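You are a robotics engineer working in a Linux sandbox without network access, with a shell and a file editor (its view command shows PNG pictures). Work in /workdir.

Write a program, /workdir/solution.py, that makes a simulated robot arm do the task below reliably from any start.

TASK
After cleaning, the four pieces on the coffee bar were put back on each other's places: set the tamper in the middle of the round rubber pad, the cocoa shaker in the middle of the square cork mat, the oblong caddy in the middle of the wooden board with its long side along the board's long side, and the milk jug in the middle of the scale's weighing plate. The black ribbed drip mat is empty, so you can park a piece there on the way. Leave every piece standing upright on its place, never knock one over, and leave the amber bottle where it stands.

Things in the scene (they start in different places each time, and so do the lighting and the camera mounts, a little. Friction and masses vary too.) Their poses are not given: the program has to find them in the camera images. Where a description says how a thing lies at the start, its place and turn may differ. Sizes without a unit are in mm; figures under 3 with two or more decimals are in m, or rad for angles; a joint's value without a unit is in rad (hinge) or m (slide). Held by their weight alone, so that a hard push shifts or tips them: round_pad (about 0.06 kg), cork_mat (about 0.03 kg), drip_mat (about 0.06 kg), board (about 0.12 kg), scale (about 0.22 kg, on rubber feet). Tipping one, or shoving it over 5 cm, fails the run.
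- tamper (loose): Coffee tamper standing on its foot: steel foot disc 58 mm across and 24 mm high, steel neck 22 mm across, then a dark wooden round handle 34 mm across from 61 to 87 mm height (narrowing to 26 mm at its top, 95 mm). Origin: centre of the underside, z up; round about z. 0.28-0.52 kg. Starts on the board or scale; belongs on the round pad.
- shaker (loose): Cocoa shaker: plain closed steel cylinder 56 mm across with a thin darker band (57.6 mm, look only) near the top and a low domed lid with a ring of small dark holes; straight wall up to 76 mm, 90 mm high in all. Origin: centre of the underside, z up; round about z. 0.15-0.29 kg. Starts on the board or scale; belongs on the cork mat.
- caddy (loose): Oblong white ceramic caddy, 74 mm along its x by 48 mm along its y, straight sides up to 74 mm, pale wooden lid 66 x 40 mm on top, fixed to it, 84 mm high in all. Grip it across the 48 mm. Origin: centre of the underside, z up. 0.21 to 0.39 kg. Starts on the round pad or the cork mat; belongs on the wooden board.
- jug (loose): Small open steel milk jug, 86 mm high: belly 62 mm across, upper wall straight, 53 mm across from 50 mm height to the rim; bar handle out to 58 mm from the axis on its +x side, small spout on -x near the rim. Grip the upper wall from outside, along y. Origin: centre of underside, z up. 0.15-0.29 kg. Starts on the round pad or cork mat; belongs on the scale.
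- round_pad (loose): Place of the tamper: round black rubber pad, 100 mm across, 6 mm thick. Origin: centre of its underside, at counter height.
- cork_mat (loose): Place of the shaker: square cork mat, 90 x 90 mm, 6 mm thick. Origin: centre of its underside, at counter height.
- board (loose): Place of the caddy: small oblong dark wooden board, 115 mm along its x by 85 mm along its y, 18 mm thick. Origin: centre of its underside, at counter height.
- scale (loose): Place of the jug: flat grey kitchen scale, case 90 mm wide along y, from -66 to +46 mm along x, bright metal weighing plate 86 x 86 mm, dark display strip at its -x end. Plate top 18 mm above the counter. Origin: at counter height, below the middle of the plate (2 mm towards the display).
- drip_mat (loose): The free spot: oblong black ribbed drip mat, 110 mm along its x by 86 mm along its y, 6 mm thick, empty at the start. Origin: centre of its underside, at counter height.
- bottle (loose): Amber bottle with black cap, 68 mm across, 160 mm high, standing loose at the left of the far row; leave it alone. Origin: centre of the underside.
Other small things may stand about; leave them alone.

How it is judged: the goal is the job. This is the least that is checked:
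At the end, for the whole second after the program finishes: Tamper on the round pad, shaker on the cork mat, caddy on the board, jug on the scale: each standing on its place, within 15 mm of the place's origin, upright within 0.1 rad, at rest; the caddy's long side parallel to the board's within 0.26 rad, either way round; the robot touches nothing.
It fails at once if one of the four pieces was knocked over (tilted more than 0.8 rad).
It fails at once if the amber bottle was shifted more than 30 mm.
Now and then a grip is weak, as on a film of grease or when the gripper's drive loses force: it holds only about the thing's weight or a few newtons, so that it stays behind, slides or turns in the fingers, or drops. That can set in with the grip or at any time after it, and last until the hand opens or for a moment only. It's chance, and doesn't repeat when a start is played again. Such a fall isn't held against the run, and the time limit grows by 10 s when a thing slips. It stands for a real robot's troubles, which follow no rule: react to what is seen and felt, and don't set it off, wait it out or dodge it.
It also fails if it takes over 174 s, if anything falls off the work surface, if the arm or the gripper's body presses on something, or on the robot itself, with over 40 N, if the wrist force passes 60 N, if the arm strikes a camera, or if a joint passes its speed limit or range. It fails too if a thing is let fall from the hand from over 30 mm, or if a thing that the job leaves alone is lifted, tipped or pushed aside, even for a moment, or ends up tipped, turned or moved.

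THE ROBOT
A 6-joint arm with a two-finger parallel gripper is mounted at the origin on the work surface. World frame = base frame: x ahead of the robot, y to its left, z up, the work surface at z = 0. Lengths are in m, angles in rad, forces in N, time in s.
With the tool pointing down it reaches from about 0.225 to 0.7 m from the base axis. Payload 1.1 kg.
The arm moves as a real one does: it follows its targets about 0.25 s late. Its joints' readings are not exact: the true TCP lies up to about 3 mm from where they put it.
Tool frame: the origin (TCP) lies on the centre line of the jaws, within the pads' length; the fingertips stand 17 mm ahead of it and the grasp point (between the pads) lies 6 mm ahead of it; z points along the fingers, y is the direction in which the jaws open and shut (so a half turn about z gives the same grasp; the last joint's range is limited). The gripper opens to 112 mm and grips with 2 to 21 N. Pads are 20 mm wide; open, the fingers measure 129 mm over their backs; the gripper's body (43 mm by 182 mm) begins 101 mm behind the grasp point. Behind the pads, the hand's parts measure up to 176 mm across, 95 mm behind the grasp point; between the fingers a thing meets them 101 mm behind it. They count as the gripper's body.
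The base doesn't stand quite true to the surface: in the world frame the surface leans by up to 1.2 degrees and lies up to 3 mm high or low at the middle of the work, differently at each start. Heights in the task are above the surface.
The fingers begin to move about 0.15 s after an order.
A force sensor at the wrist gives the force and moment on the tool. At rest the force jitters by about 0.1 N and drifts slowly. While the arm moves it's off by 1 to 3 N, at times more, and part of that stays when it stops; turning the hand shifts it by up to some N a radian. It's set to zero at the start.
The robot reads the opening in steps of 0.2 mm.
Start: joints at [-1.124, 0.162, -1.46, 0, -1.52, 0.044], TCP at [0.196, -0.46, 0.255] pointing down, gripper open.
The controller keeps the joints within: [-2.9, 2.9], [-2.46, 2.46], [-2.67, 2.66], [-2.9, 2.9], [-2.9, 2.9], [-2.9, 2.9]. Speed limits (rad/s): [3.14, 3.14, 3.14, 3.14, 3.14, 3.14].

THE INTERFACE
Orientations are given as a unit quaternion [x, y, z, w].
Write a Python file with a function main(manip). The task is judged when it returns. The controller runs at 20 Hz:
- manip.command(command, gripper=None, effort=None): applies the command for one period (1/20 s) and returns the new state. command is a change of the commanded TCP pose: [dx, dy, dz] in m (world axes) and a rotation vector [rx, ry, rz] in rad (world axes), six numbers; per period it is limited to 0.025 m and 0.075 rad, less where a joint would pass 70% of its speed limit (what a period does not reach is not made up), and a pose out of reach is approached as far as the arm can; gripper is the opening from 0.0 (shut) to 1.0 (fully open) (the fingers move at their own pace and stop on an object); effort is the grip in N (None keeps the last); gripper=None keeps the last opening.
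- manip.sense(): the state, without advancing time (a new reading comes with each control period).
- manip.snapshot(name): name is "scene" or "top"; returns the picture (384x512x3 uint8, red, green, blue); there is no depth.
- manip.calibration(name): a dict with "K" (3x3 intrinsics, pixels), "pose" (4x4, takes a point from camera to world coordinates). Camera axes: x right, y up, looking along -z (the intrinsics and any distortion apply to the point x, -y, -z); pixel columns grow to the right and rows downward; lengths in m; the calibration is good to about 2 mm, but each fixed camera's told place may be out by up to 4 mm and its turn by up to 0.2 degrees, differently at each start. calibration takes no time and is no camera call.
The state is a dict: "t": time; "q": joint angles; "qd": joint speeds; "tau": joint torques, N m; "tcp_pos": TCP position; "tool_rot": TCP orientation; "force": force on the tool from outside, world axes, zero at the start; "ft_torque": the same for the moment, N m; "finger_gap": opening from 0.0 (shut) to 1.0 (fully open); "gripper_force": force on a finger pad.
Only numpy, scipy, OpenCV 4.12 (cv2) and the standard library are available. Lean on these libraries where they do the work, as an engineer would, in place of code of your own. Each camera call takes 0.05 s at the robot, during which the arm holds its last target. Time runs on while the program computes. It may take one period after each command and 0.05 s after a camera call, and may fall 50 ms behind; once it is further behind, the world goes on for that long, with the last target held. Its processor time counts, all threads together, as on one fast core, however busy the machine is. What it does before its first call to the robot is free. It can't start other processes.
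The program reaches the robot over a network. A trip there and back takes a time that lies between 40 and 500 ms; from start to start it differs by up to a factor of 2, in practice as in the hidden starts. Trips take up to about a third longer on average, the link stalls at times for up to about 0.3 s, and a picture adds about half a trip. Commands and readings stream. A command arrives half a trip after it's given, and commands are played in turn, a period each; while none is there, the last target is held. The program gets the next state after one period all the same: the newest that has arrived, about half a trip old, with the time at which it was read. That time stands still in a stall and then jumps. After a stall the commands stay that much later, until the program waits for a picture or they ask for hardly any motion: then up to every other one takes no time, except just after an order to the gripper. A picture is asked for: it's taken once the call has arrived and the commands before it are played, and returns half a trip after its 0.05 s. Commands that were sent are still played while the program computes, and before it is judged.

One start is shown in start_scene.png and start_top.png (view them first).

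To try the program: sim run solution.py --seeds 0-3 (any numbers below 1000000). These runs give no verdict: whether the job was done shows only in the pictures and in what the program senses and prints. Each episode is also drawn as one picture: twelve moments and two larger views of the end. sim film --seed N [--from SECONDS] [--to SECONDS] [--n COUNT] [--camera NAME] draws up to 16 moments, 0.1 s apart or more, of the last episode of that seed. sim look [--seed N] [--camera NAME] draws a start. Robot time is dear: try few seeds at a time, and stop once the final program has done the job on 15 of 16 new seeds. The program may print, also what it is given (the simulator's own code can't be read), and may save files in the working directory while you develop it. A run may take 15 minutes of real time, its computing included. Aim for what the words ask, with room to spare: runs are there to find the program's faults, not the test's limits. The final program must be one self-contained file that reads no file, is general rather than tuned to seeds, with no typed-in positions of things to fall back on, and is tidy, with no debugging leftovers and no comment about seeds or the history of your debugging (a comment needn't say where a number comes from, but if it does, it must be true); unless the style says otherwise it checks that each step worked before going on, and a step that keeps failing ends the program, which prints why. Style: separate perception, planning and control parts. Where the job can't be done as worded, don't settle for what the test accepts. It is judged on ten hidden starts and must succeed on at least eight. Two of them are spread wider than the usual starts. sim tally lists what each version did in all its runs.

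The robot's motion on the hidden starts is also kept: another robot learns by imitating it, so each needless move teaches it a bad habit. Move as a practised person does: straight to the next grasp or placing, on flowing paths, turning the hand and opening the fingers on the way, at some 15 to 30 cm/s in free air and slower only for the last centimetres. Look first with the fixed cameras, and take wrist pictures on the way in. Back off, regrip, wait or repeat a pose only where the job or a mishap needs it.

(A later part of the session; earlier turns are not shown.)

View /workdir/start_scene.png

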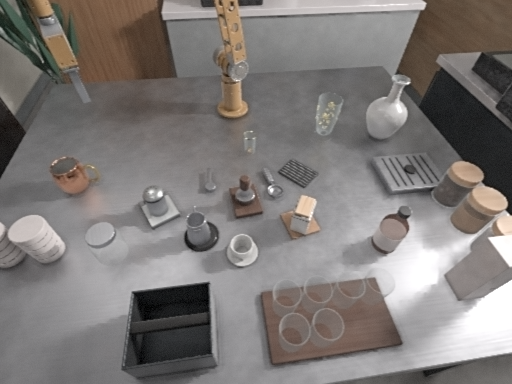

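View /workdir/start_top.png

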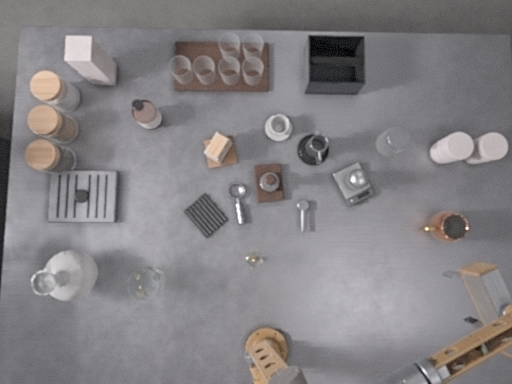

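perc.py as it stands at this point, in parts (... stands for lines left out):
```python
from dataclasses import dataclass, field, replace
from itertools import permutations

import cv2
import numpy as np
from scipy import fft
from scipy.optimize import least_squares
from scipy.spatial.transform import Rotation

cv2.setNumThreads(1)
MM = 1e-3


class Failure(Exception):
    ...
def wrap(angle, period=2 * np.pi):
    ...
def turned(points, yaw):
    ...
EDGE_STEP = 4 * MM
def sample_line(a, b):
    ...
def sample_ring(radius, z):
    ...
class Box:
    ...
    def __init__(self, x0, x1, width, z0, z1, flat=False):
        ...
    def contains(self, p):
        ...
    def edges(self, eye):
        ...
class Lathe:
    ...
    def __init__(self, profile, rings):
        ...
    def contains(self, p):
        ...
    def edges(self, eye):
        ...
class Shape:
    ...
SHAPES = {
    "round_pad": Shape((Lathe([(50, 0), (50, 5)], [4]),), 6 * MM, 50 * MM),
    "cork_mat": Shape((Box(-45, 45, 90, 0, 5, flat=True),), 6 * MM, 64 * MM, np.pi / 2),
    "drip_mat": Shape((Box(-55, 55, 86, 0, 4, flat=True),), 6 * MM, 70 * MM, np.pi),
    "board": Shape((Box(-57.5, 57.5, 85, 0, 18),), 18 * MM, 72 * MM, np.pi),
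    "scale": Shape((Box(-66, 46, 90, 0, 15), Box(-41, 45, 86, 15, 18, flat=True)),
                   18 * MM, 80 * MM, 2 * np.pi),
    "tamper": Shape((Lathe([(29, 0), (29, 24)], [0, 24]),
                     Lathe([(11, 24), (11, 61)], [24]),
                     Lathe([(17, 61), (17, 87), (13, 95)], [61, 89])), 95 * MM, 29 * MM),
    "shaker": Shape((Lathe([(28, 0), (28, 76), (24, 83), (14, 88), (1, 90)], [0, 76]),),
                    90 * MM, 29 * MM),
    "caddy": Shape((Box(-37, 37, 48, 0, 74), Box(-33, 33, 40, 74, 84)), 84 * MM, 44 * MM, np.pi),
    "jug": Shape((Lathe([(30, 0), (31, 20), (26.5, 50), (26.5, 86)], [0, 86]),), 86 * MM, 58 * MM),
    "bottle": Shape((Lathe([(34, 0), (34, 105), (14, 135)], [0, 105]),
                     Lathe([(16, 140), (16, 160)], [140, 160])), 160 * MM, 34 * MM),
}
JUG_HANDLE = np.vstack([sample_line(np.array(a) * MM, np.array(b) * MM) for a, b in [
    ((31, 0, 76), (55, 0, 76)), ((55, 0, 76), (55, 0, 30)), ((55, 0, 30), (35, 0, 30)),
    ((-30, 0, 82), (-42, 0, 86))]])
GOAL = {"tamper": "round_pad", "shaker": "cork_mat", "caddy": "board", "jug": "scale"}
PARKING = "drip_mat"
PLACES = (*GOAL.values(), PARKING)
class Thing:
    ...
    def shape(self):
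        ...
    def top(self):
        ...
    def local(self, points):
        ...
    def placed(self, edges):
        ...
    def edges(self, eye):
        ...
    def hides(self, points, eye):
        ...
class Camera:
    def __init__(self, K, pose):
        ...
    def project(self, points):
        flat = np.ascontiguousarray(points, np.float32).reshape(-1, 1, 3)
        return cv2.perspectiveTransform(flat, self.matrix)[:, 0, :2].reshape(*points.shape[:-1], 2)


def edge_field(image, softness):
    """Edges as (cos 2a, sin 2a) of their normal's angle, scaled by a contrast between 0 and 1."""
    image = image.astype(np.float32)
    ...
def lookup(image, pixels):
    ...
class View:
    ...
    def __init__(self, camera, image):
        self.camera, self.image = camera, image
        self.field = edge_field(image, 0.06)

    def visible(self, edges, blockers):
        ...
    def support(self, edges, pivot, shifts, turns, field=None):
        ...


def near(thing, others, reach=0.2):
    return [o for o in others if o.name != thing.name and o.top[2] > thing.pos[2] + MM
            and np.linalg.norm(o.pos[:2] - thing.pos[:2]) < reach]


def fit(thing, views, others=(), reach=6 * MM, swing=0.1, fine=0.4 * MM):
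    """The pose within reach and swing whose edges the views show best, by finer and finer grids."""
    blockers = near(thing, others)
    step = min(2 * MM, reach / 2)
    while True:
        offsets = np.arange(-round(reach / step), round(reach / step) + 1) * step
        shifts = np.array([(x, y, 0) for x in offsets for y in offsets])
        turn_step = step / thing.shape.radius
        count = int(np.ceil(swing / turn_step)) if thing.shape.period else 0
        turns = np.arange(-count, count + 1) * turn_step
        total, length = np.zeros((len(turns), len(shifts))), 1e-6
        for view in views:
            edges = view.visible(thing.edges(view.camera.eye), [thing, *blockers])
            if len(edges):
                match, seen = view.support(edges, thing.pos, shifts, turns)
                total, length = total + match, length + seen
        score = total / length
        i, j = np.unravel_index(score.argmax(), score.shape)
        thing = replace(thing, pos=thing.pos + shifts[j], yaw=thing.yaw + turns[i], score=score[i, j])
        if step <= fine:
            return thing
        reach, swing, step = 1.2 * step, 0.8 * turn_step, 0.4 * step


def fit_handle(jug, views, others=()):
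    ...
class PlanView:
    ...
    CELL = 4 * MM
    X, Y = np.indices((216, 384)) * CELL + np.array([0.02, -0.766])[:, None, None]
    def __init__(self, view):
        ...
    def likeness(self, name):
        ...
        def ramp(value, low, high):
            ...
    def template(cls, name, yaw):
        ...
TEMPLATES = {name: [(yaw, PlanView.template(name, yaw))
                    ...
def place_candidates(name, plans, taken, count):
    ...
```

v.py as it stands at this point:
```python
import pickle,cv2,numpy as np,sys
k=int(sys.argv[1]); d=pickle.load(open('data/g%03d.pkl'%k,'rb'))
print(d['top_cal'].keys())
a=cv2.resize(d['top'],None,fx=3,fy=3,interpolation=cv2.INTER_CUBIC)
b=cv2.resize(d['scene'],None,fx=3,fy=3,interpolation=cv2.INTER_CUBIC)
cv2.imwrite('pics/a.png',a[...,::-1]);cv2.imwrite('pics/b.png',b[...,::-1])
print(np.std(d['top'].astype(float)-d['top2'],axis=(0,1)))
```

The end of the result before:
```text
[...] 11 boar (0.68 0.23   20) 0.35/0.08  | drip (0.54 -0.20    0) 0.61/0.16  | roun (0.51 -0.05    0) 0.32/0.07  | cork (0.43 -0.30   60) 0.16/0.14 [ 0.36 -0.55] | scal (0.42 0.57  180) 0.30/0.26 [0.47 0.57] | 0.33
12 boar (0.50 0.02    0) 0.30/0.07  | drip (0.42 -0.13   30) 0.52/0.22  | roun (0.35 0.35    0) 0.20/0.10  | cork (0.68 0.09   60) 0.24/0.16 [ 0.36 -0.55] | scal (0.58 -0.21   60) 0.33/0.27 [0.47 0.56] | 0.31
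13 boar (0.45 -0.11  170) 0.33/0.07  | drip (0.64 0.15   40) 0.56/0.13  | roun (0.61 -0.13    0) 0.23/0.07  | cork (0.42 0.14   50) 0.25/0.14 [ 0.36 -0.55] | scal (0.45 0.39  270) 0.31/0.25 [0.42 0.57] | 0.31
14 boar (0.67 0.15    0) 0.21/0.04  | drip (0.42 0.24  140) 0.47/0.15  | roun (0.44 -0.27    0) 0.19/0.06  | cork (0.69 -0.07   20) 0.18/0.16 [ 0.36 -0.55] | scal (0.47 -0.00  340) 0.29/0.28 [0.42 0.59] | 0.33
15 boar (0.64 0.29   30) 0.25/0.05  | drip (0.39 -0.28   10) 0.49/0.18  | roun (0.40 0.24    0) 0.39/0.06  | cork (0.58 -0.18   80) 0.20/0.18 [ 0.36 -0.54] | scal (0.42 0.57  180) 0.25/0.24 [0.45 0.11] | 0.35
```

```bash
cd /workdir; cat >> perc.py <<'E'


class Rig:
    """The two fixed cameras and the counter's lean, adjusted so that both pictures agree."""
    NAMES = ("top", "scene")
    MIDDLE = np.array([0.5, 0.0, 0.0])
    SPREAD = np.array([0.01, 0.01, 2 * MM] + 2 * [0.002, 0.002, 0.002, 2.3 * MM, 2.3 * MM, 2.3 * MM])
    PIXEL_NOISE = 0.3

    def __init__(self, calibrations):
        self.told = calibrations
        self.errors = np.zeros(len(self.SPREAD))

    def counter_pose(self, errors=None):
        """Takes a point from the counter's frame to the robot's."""
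        errors = self.errors if errors is None else errors
        pose = np.eye(4)
        pose[:3, :3] = Rotation.from_rotvec([*errors[:2], 0]).as_matrix()
        pose[:3, 3] = self.MIDDLE - pose[:3, :3] @ self.MIDDLE + [0, 0, errors[2]]
        return pose

    def cameras(self, errors=None):
        errors = self.errors if errors is None else errors
        to_counter, cameras = np.linalg.inv(self.counter_pose(errors)), []
        for told, error in zip(self.told, errors[3:].reshape(2, 6)):
            pose = np.array(told["pose"], float)
            pose[:3, :3] = Rotation.from_rotvec(error[:3]).as_matrix() @ pose[:3, :3]
            pose[:3, 3] += error[3:]
            cameras.append(Camera(told["K"], to_counter @ pose))
        return cameras

    def align(self, things, views, reach):
        """Fits each thing in each view alone, then removes the views' disagreement."""
        points, pixels = [], []
        for thing in things:
            rise = [0, 0, np.mean(thing.edges(views[0].camera.eye)[:, 2] - thing.pos[2])]
            seen = [fit(thing, [view], things, reach, swing=0.04).pos + rise for view in views]
            points.append(seen[0])
            pixels.append([view.camera.project(p) for view, p in zip(views, seen)])
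        heights, pixels = np.array(points)[:, 2], np.array(pixels)

        def residuals(scaled):
            top, scene = self.cameras(scaled * self.SPREAD)
            misses = scene.project(top.back_project(pixels[:, 0], heights)) - pixels[:, 1]
            misses = misses.ravel() / (np.sqrt(2) * self.PIXEL_NOISE)
            return np.r_[misses / (1 + misses ** 2 / 2) ** 0.25, scaled]

        start = self.errors / self.SPREAD
        solved = least_squares(residuals, start, lambda x: approx_fprime(x, residuals, 0.02), ftol=1e-4)
        self.errors = solved.x * self.SPREAD
        self.dbg=(self.cameras()[1].project(self.cameras()[0].back_project(pixels[:, 0], heights)) - pixels[:, 1])
        for view, camera in zip(views, self.cameras()):
            view.camera = camera


def orient_scale(scale, views, others):
    """The scale's plate is square: the dark display tells which way the case points."""
    display = np.array([[x, y, 15] for x in (-57, -53) for y in range(-24, 25, 6)]) * MM
    def merit(trial):
        darkness = []
        for view in views:
            points = view.visible(turned(display, trial.yaw) + trial.pos, others)
            if len(points) > 5:
                pixels = view.camera.project(points)
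                level = view.level[tuple(np.clip(pixels[0, ::-1].astype(int), 0, np.array(view.level.shape) - 1))]
                darkness.append(np.clip(1 - lookup(view.image, pixels[None]).mean() / level, 0, 0.5))
        return trial.score + 0.3 * max(darkness, default=0)
    trials = [fit(replace(scale, yaw=scale.yaw + k * np.pi / 2), views, others, 8 * MM, 0.12, fine=2 * MM)
              for k in range(4)]
    return max(trials, key=merit)


def find_on(piece, place, views, others=(), reach=24 * MM):
    """Looks for a piece standing on a place, in any turn."""
    start = Thing(piece, place.top)
    coarse = fit(start, views, others, reach, swing=start.shape.period / 2, step=3 * MM, fine=3 * MM)
    return fit(coarse, views, others, 3 * MM, 0.07)


def survey(rig, images):
    """Finds the five places, the four pieces on them and the bottle."""
    views = [View(camera, image) for camera, image in zip(rig.cameras(), images)]
    plans = [PlanView(view) for view in views]
    plain = []
    for name in ("board", "drip_mat", "round_pad"):
        plain.append(fit(place_candidates(name, plans, plain, 1)[0], views[:1], reach=10 * MM, fine=MM))
    rig.align(plain, views, 16 * MM)

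    places, standing = {PARKING: fit(plain[1], views, reach=8 * MM)}, {}
    for group in (("round_pad", "cork_mat"), ("board", "scale")):
        pieces = [piece for piece, goal in GOAL.items() if goal not in group]
        for name in group:
            taken = [p for p in (*plain, *places.values()) if p.name != name]
            options = []
            candidates = place_candidates(name, plans, taken, 5)
            for place in (c for c in candidates if c.score > 0.55 * candidates[0].score):
                place = fit(place, views, reach=10 * MM, fine=2 * MM)
                found = {piece: find_on(piece, place, views) for piece in pieces}
                best = max(found.values(), key=lambda thing: thing.score)
                place = orient_scale(place, views, [best]) if name == "scale" else place
                place = fit(place, views, [best])
                options.append((place.score * best.score, place, found))
            print('   ',name,[(round(o[1].score,2),[round(f.score,2) for f in o[2].values()]) for o in options])
            _, places[name], standing[name] = max(options, key=lambda option: option[0])
        order = max(permutations(pieces),
                    key=lambda order: sum(standing[g][p].score for g, p in zip(group, order)))
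        for name, piece in zip(group, order):
            standing[name] = standing[name][piece]

    things = [*places.values(), *standing.values()]
    rig.align(things, views, 5 * MM)
    things = {thing.name: fit(thing, views, things, 4 * MM, 0.05) for thing in things}
    things["jug"], sc = fit_handle(things["jug"], views, things.values())
    return things, {piece.name: place for place, piece in standing.items()}, views, sc
E
python3 - <<'E'
s=open('/workdir/perc.py').read()
s=s.replace("import least_squares","import approx_fprime, least_squares")
s=s.replace('''reshape(*points.shape[:-1], 2)
''','''reshape(*points.shape[:-1], 2)

    def back_project(self, pixels, heights):
        rays = np.c_[pixels, np.ones(len(pixels))] @ np.linalg.inv(self.matrix[[0, 1, 3], :3]).T
        return self.eye + rays * ((heights - self.eye[2]) / rays[:, 2])[:, None]
''')
s=s.replace("swing=0.1, fine=0.4 * MM):","swing=0.1, step=2 * MM, fine=0.4 * MM):").replace("    step = min(2 * MM, reach / 2)\n","")
s=s.replace("        self.field = edge_field(image, 0.06)\n","        self.field = edge_field(image, 0.06)\n        self.level = cv2.medianBlur(cv2.cvtColor(image, cv2.COLOR_RGB2GRAY), 41) + 1.0\n")
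open('/workdir/perc.py','w').write(s)
E
cat > t2.py <<'E'
import pickle,time,sys
from perc import *
np.set_printoptions(precision=2,suppress=True,linewidth=200)
def draw(things,views,S=5,W=26,names=None):
    row=[]
    for n in names or PLACES:
      for v in views:
        c=v.camera.project(things[n].pos+[0,0,0.04]).astype(int)-W
        M=np.array([[S,0,-S*c[0]],[0,S,-S*c[1]]],float)
        im=cv2.warpAffine(v.image,M,(2*W*S,2*W*S),flags=cv2.INTER_CUBIC)
        im=np.clip(im*(140/max(np.median(im),20)),0,255).astype('u1')
        for t in things.values():
            e=t.edges(v.camera.eye)
            if t.name=='jug': e=np.vstack([e,t.placed(JUG_HANDLE)])
            e=v.visible(e,[t]+near(t,things.values()))
            if len(e):
              for p in (v.camera.project(e[:,:3])-c)*S: cv2.circle(im,tuple(np.rint(p).astype(int).tolist()),1,(0,255,0) if t.name in PLACES else (255,0,0),-1)
        row.append(im)
    return np.hstack(row)
if __name__=='__main__':
  rows=[]
  for k in range(int(sys.argv[1]),int(sys.argv[2])):
    d=pickle.load(open('data/g%03d.pkl'%k,'rb')); t=time.process_time()
    rig=Rig([d[n+'_cal'] for n in Rig.NAMES])
    th,on,views,sc=survey(rig,[d[n] for n in Rig.NAMES])
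    print(k,round(time.process_time()-t,2),on,(rig.errors/rig.SPREAD).round(1))
    print('   res',rig.dbg.T.round(1).tolist())
    i=sc.argmax(); far=np.abs(wrap((np.arange(60)-i)*np.pi/30,np.pi))>0.5
    print('   jug',sc.max().round(1),sc[far].max().round(1),sc[(i+30)%60].round(1),' off',[ (1000*(th[p].pos-th[o].pos)[:2]).round(0).tolist() for p,o in on.items()])
    rows.append(draw(th,views,4,25,PLACES[:4]))
  for j in range(0,len(rows),8): cv2.imwrite('pics/o%d.png'%(j//8),np.vstack(rows[j:j+8])[...,::-1])
E
python3 t2.py 0 16
```

View /workdir/pics/o0.png

View /workdir/pics/o1.png

```text
    round_pad [(np.float64(0.67), [np.float64(0.24), np.float64(0.36)])]
    cork_mat [(np.float64(0.43), [np.float64(0.4), np.float64(0.27)]), (np.float64(0.21), [np.float64(0.23), np.float64(0.24)])]
    board [(np.float64(0.56), [np.float64(0.5), np.float64(0.35)])]
    scale [(np.float64(0.22), [np.float64(0.1), np.float64(0.14)]), (np.float64(0.38), [np.float64(0.22), np.float64(0.34)]), (np.float64(0.28), [np.float64(0.08), np.float64(0.08)]), (np.float64(0.18), [np.float64(0.09), np.float64(0.07)]), (np.float64(0.16), [np.float64(0.11), np.float64(0.17)])]
0 3.34 {'jug': 'round_pad', 'caddy': 'cork_mat', 'tamper': 'board', 'shaker': 'scale'} [-0.2  1.4 -0.5 -0.8 -0.6 -0.2  0.6 -0.6 -0.1  0.6  0.5 -0.2 -0.5  0.7  0.7]
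   res [[0.10000000149011612, 0.6000000238418579, -0.0, 0.30000001192092896, 0.699999988079071, -0.10000000149011612, -0.4000000059604645, -0.10000000149011612, -1.5], [-0.4000000059604645, -0.0, 0.0, -0.5, 0.10000000149011612, 0.30000001192092896, 1.100000023841858, 0.10000000149011612, -0.6000000238418579]]
   jug -4.4 -4.8 -9.2  off [[-4.0, 6.0], [3.0, 4.0], [17.0, -0.0], [-2.0, -3.0]]
    round_pad [(np.float64(0.66), [np.float64(0.2), np.float64(0.36)])]
    cork_mat [(np.float64(0.39), [np.float64(0.4), np.float64(0.24)])]
    board [(np.float64(0.53), [np.float64(0.34), np.float64(0.55)])]
    scale [(np.float64(0.44), [np.float64(0.41), np.float64(0.24)]), (np.float64(0.27), [np.float64(0.08), np.float64(0.12)]), (np.float64(0.3), [np.float64(0.13), np.float64(0.15)]), (np.float64(0.21), [np.float64(0.22), np.float64(0.26)]), (np.float64(0.21), [np.float64(0.07), np.float64(0.08)])]
1 2.69 {'jug': 'round_pad', 'caddy': 'cork_mat', 'shaker': 'board', 'tamper': 'scale'} [ 0.8  0.5  0.8 -0.2  0.8 -0.  -0.8 -0.2  0.2 -0.1 -1.1 -0.2  0.8  0.4 -1.2]
   res [[-0.30000001192092896, 0.20000000298023224, -0.10000000149011612, 0.5, -0.6000000238418579, -0.10000000149011612, 0.10000000149011612, -0.10000000149011612, 0.4000000059604645], [0.20000000298023224, -0.4000000059604645, -2.299999952316284, -0.0, 0.20000000298023224, 0.699999988079071, 0.5, 0.4000000059604645, -1.100000023841858]]
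   jug 6.0 -7.6 -6.9  off [[-4.0, -1.0], [1.0, -1.0], [2.0, 2.0], [6.0, 5.0]]
    round_pad [(np.float64(0.68), [np.float64(0.23), np.float64(0.45)])]
    cork_mat [(np.float64(0.4), [np.float64(0.39), np.float64(0.24)]), (np.float64(0.24), [np.float64(0.25), np.float64(0.28)])]
    board [(np.float64(0.54), [np.float64(0.45), np.float64(0.33)])]
    scale [(np.float64(0.47), [np.float64(0.22), np.float64(0.35)]), (np.float64(0.22), [np.float64(0.11), np.float64(0.12)]), (np.float64(0.21), [np.float64(0.24), np.float64(0.26)]), (np.float64(0.16), [np.float64(0.07), np.float64(0.14)]), (np.float64(0.29), [np.float64(0.11), np.float64(0.16)])]
2 3.21 {'jug': 'round_pad', 'caddy': 'cork_mat', 'tamper': 'board', 'shaker': 'scale'} [ 1.5 -0.5  0.2  0.4  0.5  0.3 -0.5  0.3 -0.7 -0.5  0.2 -0.2  0.6 -0.2  0.5]
   res [[-1.2000000476837158, 0.10000000149011612, -0.30000001192092896, -0.10000000149011612, 0.699999988079071, 2.200000047683716, 1.2000000476837158, -0.10000000149011612, -1.5], [-0.4000000059604645, -0.20000000298023224, -0.30000001192092896, -0.0, -0.800000011920929, 1.2000000476837158, 1.2000000476837158, 0.10000000149011612, 1.2999999523162842]]
   jug 1.5 -9.4 -9.9  off [[7.0, -0.0], [5.0, 2.0], [6.0, 6.0], [0.0, -2.0]]
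    round_pad [(np.float64(0.64), [np.float64(0.55), np.float64(0.35)])]
    cork_mat [(np.float64(0.36), [np.float64(0.19), np.float64(0.34)]), (np.float64(0.19), [np.float64(0.2), np.float64(0.26)])]
    board [(np.float64(0.49), [np.float64(0.39), np.float64(0.28)])]
    scale [(np.float64(0.47), [np.float64(0.24), np.float64(0.39)]), (np.float64(0.26), [np.float64(0.14), np.float64(0.14)]), (np.float64(0.26), [np.float64(0.09), np.float64(0.12)]), (np.float64(0.28), [np.float64(0.08), np.float64(0.12)]), (np.float64(0.2), [np.float64(0.1), np.float64(0.21)])]
3 3.21 {'caddy': 'round_pad', 'jug': 'cork_mat', 'tamper': 'board', 'shaker': 'scale'} [ 0.3  0.7  0.4  0.2 -0.3  0.3  0.2  0.2  0.7 -0.1 -0.4 -0.2 -0.1 -0.1 -1. ]
   res [[1.2000000476837158, -0.10000000149011612, -0.800000011920929, -0.5, 0.10000000149011612, 0.20000000298023224, -0.800000011920929, 0.8999999761581421, 0.10000000149011612], [0.10000000149011612, 0.20000000298023224, -0.800000011920929, 0.0, -0.4000000059604645, 0.30000001192092896, -1.399999976158142, 0.6000000238418579, 0.30000001192092896]]
   jug 1.3 -5.1 -9.9  off [[-1.0, -1.0], [-1.0, 3.0], [11.0, -2.0], [8.0, -1.0]]
    round_pad [(np.float64(0.67), [np.float64(0.54), np.float64(0.32)])]
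    cork_mat [(np.float64(0.41), [np.float64(0.25), np.float64(0.31)])]
    board [(np.float64(0.48), [np.float64(0.44), np.float64(0.27)])]
    scale [(np.float64(0.46), [np.float64(0.23), np.float64(0.4)]), (np.float64(0.25), [np.float64(0.13), np.float64(0.16)]), (np.float64(0.25), [np.float64(0.1), np.float64(0.18)]), (np.float64(0.18), [np.float64(0.08), np.float64(0.14)]), (np.float64(0.15), [np.float64(0.08), np.float64(0.08)])]
4 2.8 {'caddy': 'round_pad', 'jug': 'cork_mat', 'tamper': 'board', 'shaker': 'scale'} [ 1.2 -1.   0.   0.5 -0.2  0.3  0.3  0.3  0.2 -0.6  0.3 -0.1 -0.2 -0.3 -0.2]
   res [[-0.0, -0.30000001192092896, -0.30000001192092896, -1.0, 0.20000000298023224, 0.4000000059604645, -0.10000000149011612, 2.299999952316284, 0.10000000149011612], [0.6000000238418579, -0.30000001192092896, -0.10000000149011612, -0.20000000298023224, -0.4000000059604645, 0.20000000298023224, 0.20000000298023224, 1.100000023841858, -0.8999999761581421]]
   jug 1.9 -2.5 -10.7  off [[-0.0, -4.0], [-2.0, 3.0], [-1.0, -2.0], [-1.0, 1.0]]
    round_pad [(np.float64(0.66), [np.float64(0.21), np.float64(0.37)])]
    cork_mat [(np.float64(0.43), [np.float64(0.4), np.float64(0.22)]), (np.float64(0.23), [np.float64(0.26), np.float64(0.27)])]
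    board [(np.float64(0.53), [np.float64(0.29), np.float64(0.48)])]
    scale [(np.float64(0.4), [np.float64(0.29), np.float64(0.24)]), (np.float64(0.15), [np.float64(0.07), np.float64(0.09)]), (np.float64(0.25), [np.float64(0.09), np.float64(0.1)]), (np.float64(0.24), [np.float64(0.1), np.float64(0.14)]), (np.float64(0.18), [np.float64(0.3), np.float64(0.27)])]
5 3.12 {'jug': 'round_pad', 'caddy': 'cork_mat', 'shaker': 'board', 'tamper': 'scale'} [ 1.8 -1.2  0.  -0.2 -0.5  0.5  0.5 -0.3  0.6 -0.2  0.3 -0.6 -0.4  0.4 -0.6]
   res [[-1.5, -0.4000000059604645, 0.4000000059604645, -0.699999988079071, 0.10000000149011612, 1.600000023841858, -0.20000000298023224, 0.30000001192092896, 0.4000000059604645], [1.399999976158142, 0.0, -0.699999988079071, -1.100000023841858, -0.5, 1.399999976158142, 0.800000011920929, -0.0, -0.20000000298023224]]
   jug 0.5 -5.7 -2.9  off [[-6.0, -4.0], [-2.0, 2.0], [7.0, -1.0], [1.0, 8.0]]
    round_pad [(np.float64(0.66), [np.float64(0.48), np.float64(0.34)])]
    cork_mat [(np.float64(0.42), [np.float64(0.2), np.float64(0.34)]), (np.float64(0.19), [np.float64(0.2), np.float64(0.26)])]
    board [(np.float64(0.55), [np.float64(0.5), np.float64(0.36)])]
    scale [(np.float64(0.23), [np.float64(0.14), np.float64(0.13)]), (np.float64(0.44), [np.float64(0.25), np.float64(0.42)]), (np.float64(0.26), [np.float64(0.09), np.float64(0.18)]), (np.float64(0.16), [np.float64(0.06), np.float64(0.08)]), (np.float64(0.33), [np.float64(0.13), np.float64(0.13)])]
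6 3.3 {'caddy': 'round_pad', 'jug': 'cork_mat', 'tamper': 'board', 'shaker': 'scale'} [ 0.4  1.  -0.1  0.2 -0.1  0.3  0.1  0.2 -0.2 -0.1  0.1 -0.2 -0.  -0.1  0.3]
   res [[-0.20000000298023224, -0.4000000059604645, -0.8999999761581421, 0.10000000149011612, 0.20000000298023224, -0.10000000149011612, 1.2000000476837158, 0.0, 0.4000000059604645], [-0.6000000238418579, -0.10000000149011612, -0.20000000298023224, 0.5, -0.10000000149011612, -0.699999988079071, 0.4000000059604645, 0.0, 0.6000000238418579]]
   jug 4.8 -3.3 -4.0  off [[-2.0, 1.0], [-8.0, 4.0], [-4.0, -0.0], [-3.0, 6.0]]
    round_pad [(np.float64(0.71), [np.float64(0.28), np.float64(0.35)])]
    cork_mat [(np.float64(0.41), [np.float64(0.36), np.float64(0.19)])]
    board [(np.float64(0.54), [np.float64(0.3), np.float64(0.49)])]
    scale [(np.float64(0.49), [np.float64(0.33), np.float64(0.26)]), (np.float64(0.31), [np.float64(0.13), np.float64(0.15)]), (np.float64(0.3), [np.float64(0.08), np.float64(0.15)]), (np.float64(0.23), [np.float64(0.07), np.float64(0.15)]), (np.float64(0.16), [np.float64(0.22), np.float64(0.31)])]
7 2.82 {'jug': 'round_pad', 'caddy': 'cork_mat', 'shaker': 'board', 'tamper': 'scale'} [-0.1  0.2 -0.4  0.1 -0.5 -0.   0.4  0.  -0.2 -0.   0.7  0.1 -0.4  0.1  0.7]
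   res [[-0.10000000149011612, -0.30000001192092896, -0.20000000298023224, 0.30000001192092896, -0.4000000059604645, 1.5, 0.8999999761581421, -0.6000000238418579, 0.20000000298023224], [0.20000000298023224, 0.10000000149011612, -1.2000000476837158, -0.10000000149011612, -0.10000000149011612, -0.20000000298023224, 0.4000000059604645, 0.6000000238418579, -1.2000000476837158]]
   jug 1.9 -8.1 -4.1  off [[3.0, -1.0], [-4.0, 5.0], [-3.0, -5.0], [1.0, 1.0]]
    round_pad [(np.float64(0.71), [np.float64(0.49), np.float64(0.27)])]
    cork_mat [(np.float64(0.32), [np.float64(0.17), np.float64(0.33)]), (np.float64(0.18), [np.float64(0.22), np.float64(0.3)])]
    board [(np.float64(0.57), [np.float64(0.48), np.float64(0.32)])]
    scale [(np.float64(0.49), [np.float64(0.21), np.float64(0.39)]), (np.float64(0.27), [np.float64(0.11), np.float64(0.12)]), (np.float64(0.11), [np.float64(0.06), np.float64(0.19)]), (np.float64(0.21), [np.float64(0.22), np.float64(0.29)]), (np.float64(0.15), [np.float64(0.09), np.float64(0.1)])]
8 2.84 {'caddy': 'round_pad', 'jug': 'cork_mat', 'tamper': 'board', 'shaker': 'scale'} [ 1.2 -0.   0.1  0.3  0.   0.3 -0.   0.3  0.  -0.4 -0.  -0.2  0.1 -0.1 -0.2]
   res [[-0.0, -0.30000001192092896, -0.4000000059604645, -0.4000000059604645, 0.30000001192092896, 0.4000000059604645, 0.699999988079071, 0.20000000298023224, -0.699999988079071], [-0.10000000149011612, -0.10000000149011612, -1.7999999523162842, 0.20000000298023224, 0.30000001192092896, 0.10000000149011612, -0.0, -0.10000000149011612, 0.20000000298023224]]
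   jug 2.0 -1.9 -9.1  off [[-5.0, 2.0], [6.0, 4.0], [1.0, -4.0], [-4.0, 2.0]]
    round_pad [(np.float64(0.62), [np.float64(0.47), np.float64(0.32)])]
    cork_mat [(np.float64(0.36), [np.float64(0.18), np.float64(0.4)])]
    board [(np.float64(0.52), [np.float64(0.23), np.float64(0.4)])]
    scale [(np.float64(0.48), [np.float64(0.41), np.float64(0.27)]), (np.float64(0.3), [np.float64(0.12), np.float64(0.19)]), (np.float64(0.22), [np.float64(0.07), np.float64(0.1)]), (np.float64(0.25), [np.float64(0.11), np.float64(0.08)]), (np.float64(0.17), [np.float64(0.09), np.float64(0.14)])]
9 2.38 {'caddy': 'round_pad', 'jug': 'cork_mat', 'shaker': 'board', 'tamper': 'scale'} [-0.1  0.5  0.5  0.2  0.6  0.3 -0.5  0.1 -0.2 -0.1 -0.5 -0.3  0.6 -0.  -0.3]
   res [[-0.4000000059604645, 0.800000011920929, 0.10000000149011612, -1.7000000476837158, -0.30000001192092896, 0.0, 1.399999976158142, 0.0, 0.10000000149011612], [-0.20000000298023224, -0.4000000059604645, 0.30000001192092896, -1.2000000476837158, 0.30000001192092896, 0.20000000298023224, 0.4000000059604645, 0.699999988079071, -0.4000000059604645]]
   jug -1.4 -2.8 -6.5  off [[-1.0, -1.0], [-5.0, -5.0], [4.0, 8.0], [-3.0, -2.0]]
    round_pad [(np.float64(0.62), [np.float64(0.5), np.float64(0.28)])]
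    cork_mat [(np.float64(0.36), [np.float64(0.21), np.float64(0.31)]), (np.float64(0.21), [np.float64(0.23), np.float64(0.27)])]
    board [(np.float64(0.51), [np.float64(0.46), np.float64(0.35)])]
    scale [(np.float64(0.46), [np.float64(0.24), np.float64(0.39)]), (np.float64(0.27), [np.float64(0.12), np.float64(0.13)]), (np.float64(0.22), [np.float64(0.27), np.float64(0.25)]), (np.float64(0.24), [np.float64(0.12), np.float64(0.15)]), (np.float64(0.31), [np.float64(0.09), np.float64(0.13)])]
10 2.79 {'caddy': 'round_pad', 'jug': 'cork_mat', 'tamper': 'board', 'shaker': 'scale'} [ 0.5  0.5 -0.1  0.3 -0.2  0.5  0.3  0.5  0.1 -0.2 -0.  -0.2 -0.3 -0.4  0. ]
   res [[-1.100000023841858, 0.5, 1.0, -1.2000000476837158, -0.10000000149011612, 0.30000001192092896, 0.4000000059604645, -0.30000001192092896, -0.4000000059604645], [-0.0, -0.10000000149011612, 0.30000001192092896, -2.0, 0.0, 0.6000000238418579, 0.10000000149011612, -0.10000000149011612, -0.30000001192092896]]
   jug -1.6 -3.0 -7.7  off [[-3.0, 4.0], [-2.0, -9.0], [-6.0, 3.0], [-4.0, -2.0]]
    round_pad [(np.float64(0.72), [np.float64(0.55), np.float64(0.38)])]
    cork_mat [(np.float64(0.35), [np.float64(0.22), np.float64(0.37)]), (np.float64(0.2), [np.float64(0.24), np.float64(0.32)])]
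    board [(np.float64(0.48), [np.float64(0.43), np.float64(0.29)])]
    scale [(np.float64(0.3), [np.float64(0.12), np.float64(0.21)]), (np.float64(0.26), [np.float64(0.09), np.float64(0.09)]), (np.float64(0.22), [np.float64(0.07), np.float64(0.09)]), (np.float64(0.21), [np.float64(0.09), np.float64(0.17)]), (np.float64(0.36), [np.float64(0.21), np.float64(0.38)])]
11 3.21 {'caddy': 'round_pad', 'jug': 'cork_mat', 'tamper': 'board', 'shaker': 'scale'} [ 0.   0.  -0.2 -0.1 -0.2  0.1  0.  -0.2 -0.7  0.1  0.7 -0.2  0.   0.3  1. ]
   res [[0.10000000149011612, 0.0, -0.20000000298023224, -0.5, 0.30000001192092896, 0.30000001192092896, -0.800000011920929, 0.0, 0.30000001192092896], [-0.10000000149011612, 0.0, -1.0, -3.0, -1.7000000476837158, -0.0, 2.5, 0.4000000059604645, 0.30000001192092896]]
   jug 7.5 -5.5 1.4  off [[1.0, 8.0], [-10.0, 4.0], [-1.0, 4.0], [-15.0, -0.0]]
    round_pad [(np.float64(0.67), [np.float64(0.49), np.float64(0.35)])]
    cork_mat [(np.float64(0.42), [np.float64(0.22), np.float64(0.35)]), (np.float64(0.17), [np.float64(0.22), np.float64(0.29)])]
    board [(np.float64(0.54), [np.float64(0.57), np.float64(0.43)])]
    scale [(np.float64(0.44), [np.float64(0.19), np.float64(0.31)]), (np.float64(0.3), [np.float64(0.11), np.float64(0.12)]), (np.float64(0.21), [np.float64(0.07), np.float64(0.09)]), (np.float64(0.23), [np.float64(0.13), np.float64(0.2)]), (np.float64(0.22), [np.float64(0.08), np.float64(0.14)])]
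12 3.1 {'caddy': 'round_pad', 'jug': 'cork_mat', 'tamper': 'board', 'shaker': 'scale'} [-0.2 -0.5 -0.2 -0.3 -0.5  0.5  0.3 -0.2  0.2  0.3  0.4 -0.6 -0.3  0.3 -0. ]
   res [[-0.4000000059604645, 0.10000000149011612, -1.600000023841858, -0.10000000149011612, 0.5, 0.800000011920929, -1.399999976158142, 0.10000000149011612, 0.800000011920929], [0.0, -1.399999976158142, 0.20000000298023224, -0.10000000149011612, 0.10000000149011612, 0.20000000298023224, -0.10000000149011612, -0.0, -0.10000000149011612]]
   jug 0.3 -4.2 -4.3  off [[-5.0, 1.0], [-1.0, 9.0], [-4.0, 6.0], [-4.0, -2.0]]
    round_pad [(np.float64(0.65), [np.float64(0.46), np.float64(0.25)])]
    cork_mat [(np.float64(0.39), [np.float64(0.24), np.float64(0.36)]), (np.float64(0.19), [np.float64(0.24), np.float64(0.27)])]
    board [(np.float64(0.6), [np.float64(0.33), np.float64(0.52)])]
    scale [(np.float64(0.37), [np.float64(0.3), np.float64(0.21)]), (np.float64(0.25), [np.float64(0.11), np.float64(0.21)]), (np.float64(0.27), [np.float64(0.08), np.float64(0.07)]), (np.float64(0.26), [np.float64(0.08), np.float64(0.09)]), (np.float64(0.14), [np.float64(0.05), np.float64(0.1)])]
13 3.13 {'caddy': 'round_pad', 'jug': 'cork_mat', 'shaker': 'board', 'tamper': 'scale'} [ 0.1  0.4  0.3 -0.2  0.2 -0.3 -0.2 -0.1  0.1  0.1 -0.3  0.2  0.3  0.1 -0.4]
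   res [[0.10000000149011612, 0.0, -0.800000011920929, -0.10000000149011612, 1.100000023841858, 0.20000000298023224, -1.100000023841858, 0.10000000149011612, -0.10000000149011612], [-0.10000000149011612, 0.0, -0.10000000149011612, -0.20000000298023224, -0.8999999761581421, -0.0, 1.600000023841858, 0.20000000298023224, 1.2999999523162842]]
   jug 6.9 -7.0 -2.9  off [[1.0, 2.0], [-6.0, -6.0], [8.0, 0.0], [-7.0, 3.0]]
    round_pad [(np.float64(0.61), [np.float64(0.49), np.float64(0.24)])]
    cork_mat [(np.float64(0.33), [np.float64(0.17), np.float64(0.33)]), (np.float64(0.16), [np.float64(0.25), np.float64(0.26)])]
    board [(np.float64(0.52), [np.float64(0.25), np.float64(0.37)])]
    scale [(np.float64(0.41), [np.float64(0.36), np.float64(0.23)]), (np.float64(0.31), [np.float64(0.11), np.float64(0.17)]), (np.float64(0.17), [np.float64(0.09), np.float64(0.17)]), (np.float64(0.17), [np.float64(0.07), np.float64(0.09)]), (np.float64(0.25), [np.float64(0.06), np.float64(0.1)])]
14 3.26 {'caddy': 'round_pad', 'jug': 'cork_mat', 'shaker': 'board', 'tamper': 'scale'} [-0.8 -1.6  0.2 -0.2 -0.1  0.1  0.2 -0.   0.1  0.3  0.3 -0.1 -0.1  0.1 -0.3]
   res [[-0.30000001192092896, 0.800000011920929, 0.20000000298023224, -0.0, 0.699999988079071, -0.0, -0.6000000238418579, -0.10000000149011612, -0.10000000149011612], [-0.30000001192092896, -1.7000000476837158, 0.10000000149011612, -2.5999999046325684, -0.699999988079071, 0.4000000059604645, 0.6000000238418579, 1.2999999523162842, 0.10000000149011612]]
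   jug -0.9 -5.3 -1.5  off [[-6.0, -1.0], [5.0, -4.0], [8.0, 2.0], [6.0, -4.0]]
    round_pad [(np.float64(0.69), [np.float64(0.21), np.float64(0.39)])]
    cork_mat [(np.float64(0.38), [np.float64(0.4), np.float64(0.21)]), (np.float64(0.22), [np.float64(0.27), np.float64(0.24)])]
    board [(np.float64(0.62), [np.float64(0.26), np.float64(0.36)])]
    scale [(np.float64(0.28), [np.float64(0.1), np.float64(0.19)]), (np.float64(0.34), [np.float64(0.33), np.float64(0.22)]), (np.float64(0.2), [np.float64(0.06), np.float64(0.11)]), (np.float64(0.25), [np.float64(0.08), np.float64(0.06)]), (np.float64(0.23), [np.float64(0.08), np.float64(0.07)])]
15 3.12 {'jug': 'round_pad', 'caddy': 'cork_mat', 'shaker': 'board', 'tamper': 'scale'} [ 1.2 -0.5 -0.3 -0.1 -0.3  0.4  0.3 -0.1 -0.3 -0.   0.7 -0.5 -0.3  0.2  0.6]
   res [[0.10000000149011612, 0.30000001192092896, -1.0, -0.30000001192092896, -0.6000000238418579, 1.2000000476837158, 0.5, 2.799999952316284, -1.2000000476837158], [-0.10000000149011612, 0.0, -1.7000000476837158, -0.10000000149011612, -1.2999999523162842, 0.800000011920929, 0.699999988079071, 0.4000000059604645, -0.800000011920929]]
   jug 3.8 -8.5 -5.7  off [[-1.0, 2.0], [-0.0, -4.0], [-3.0, 4.0], [3.0, -2.0]]
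```

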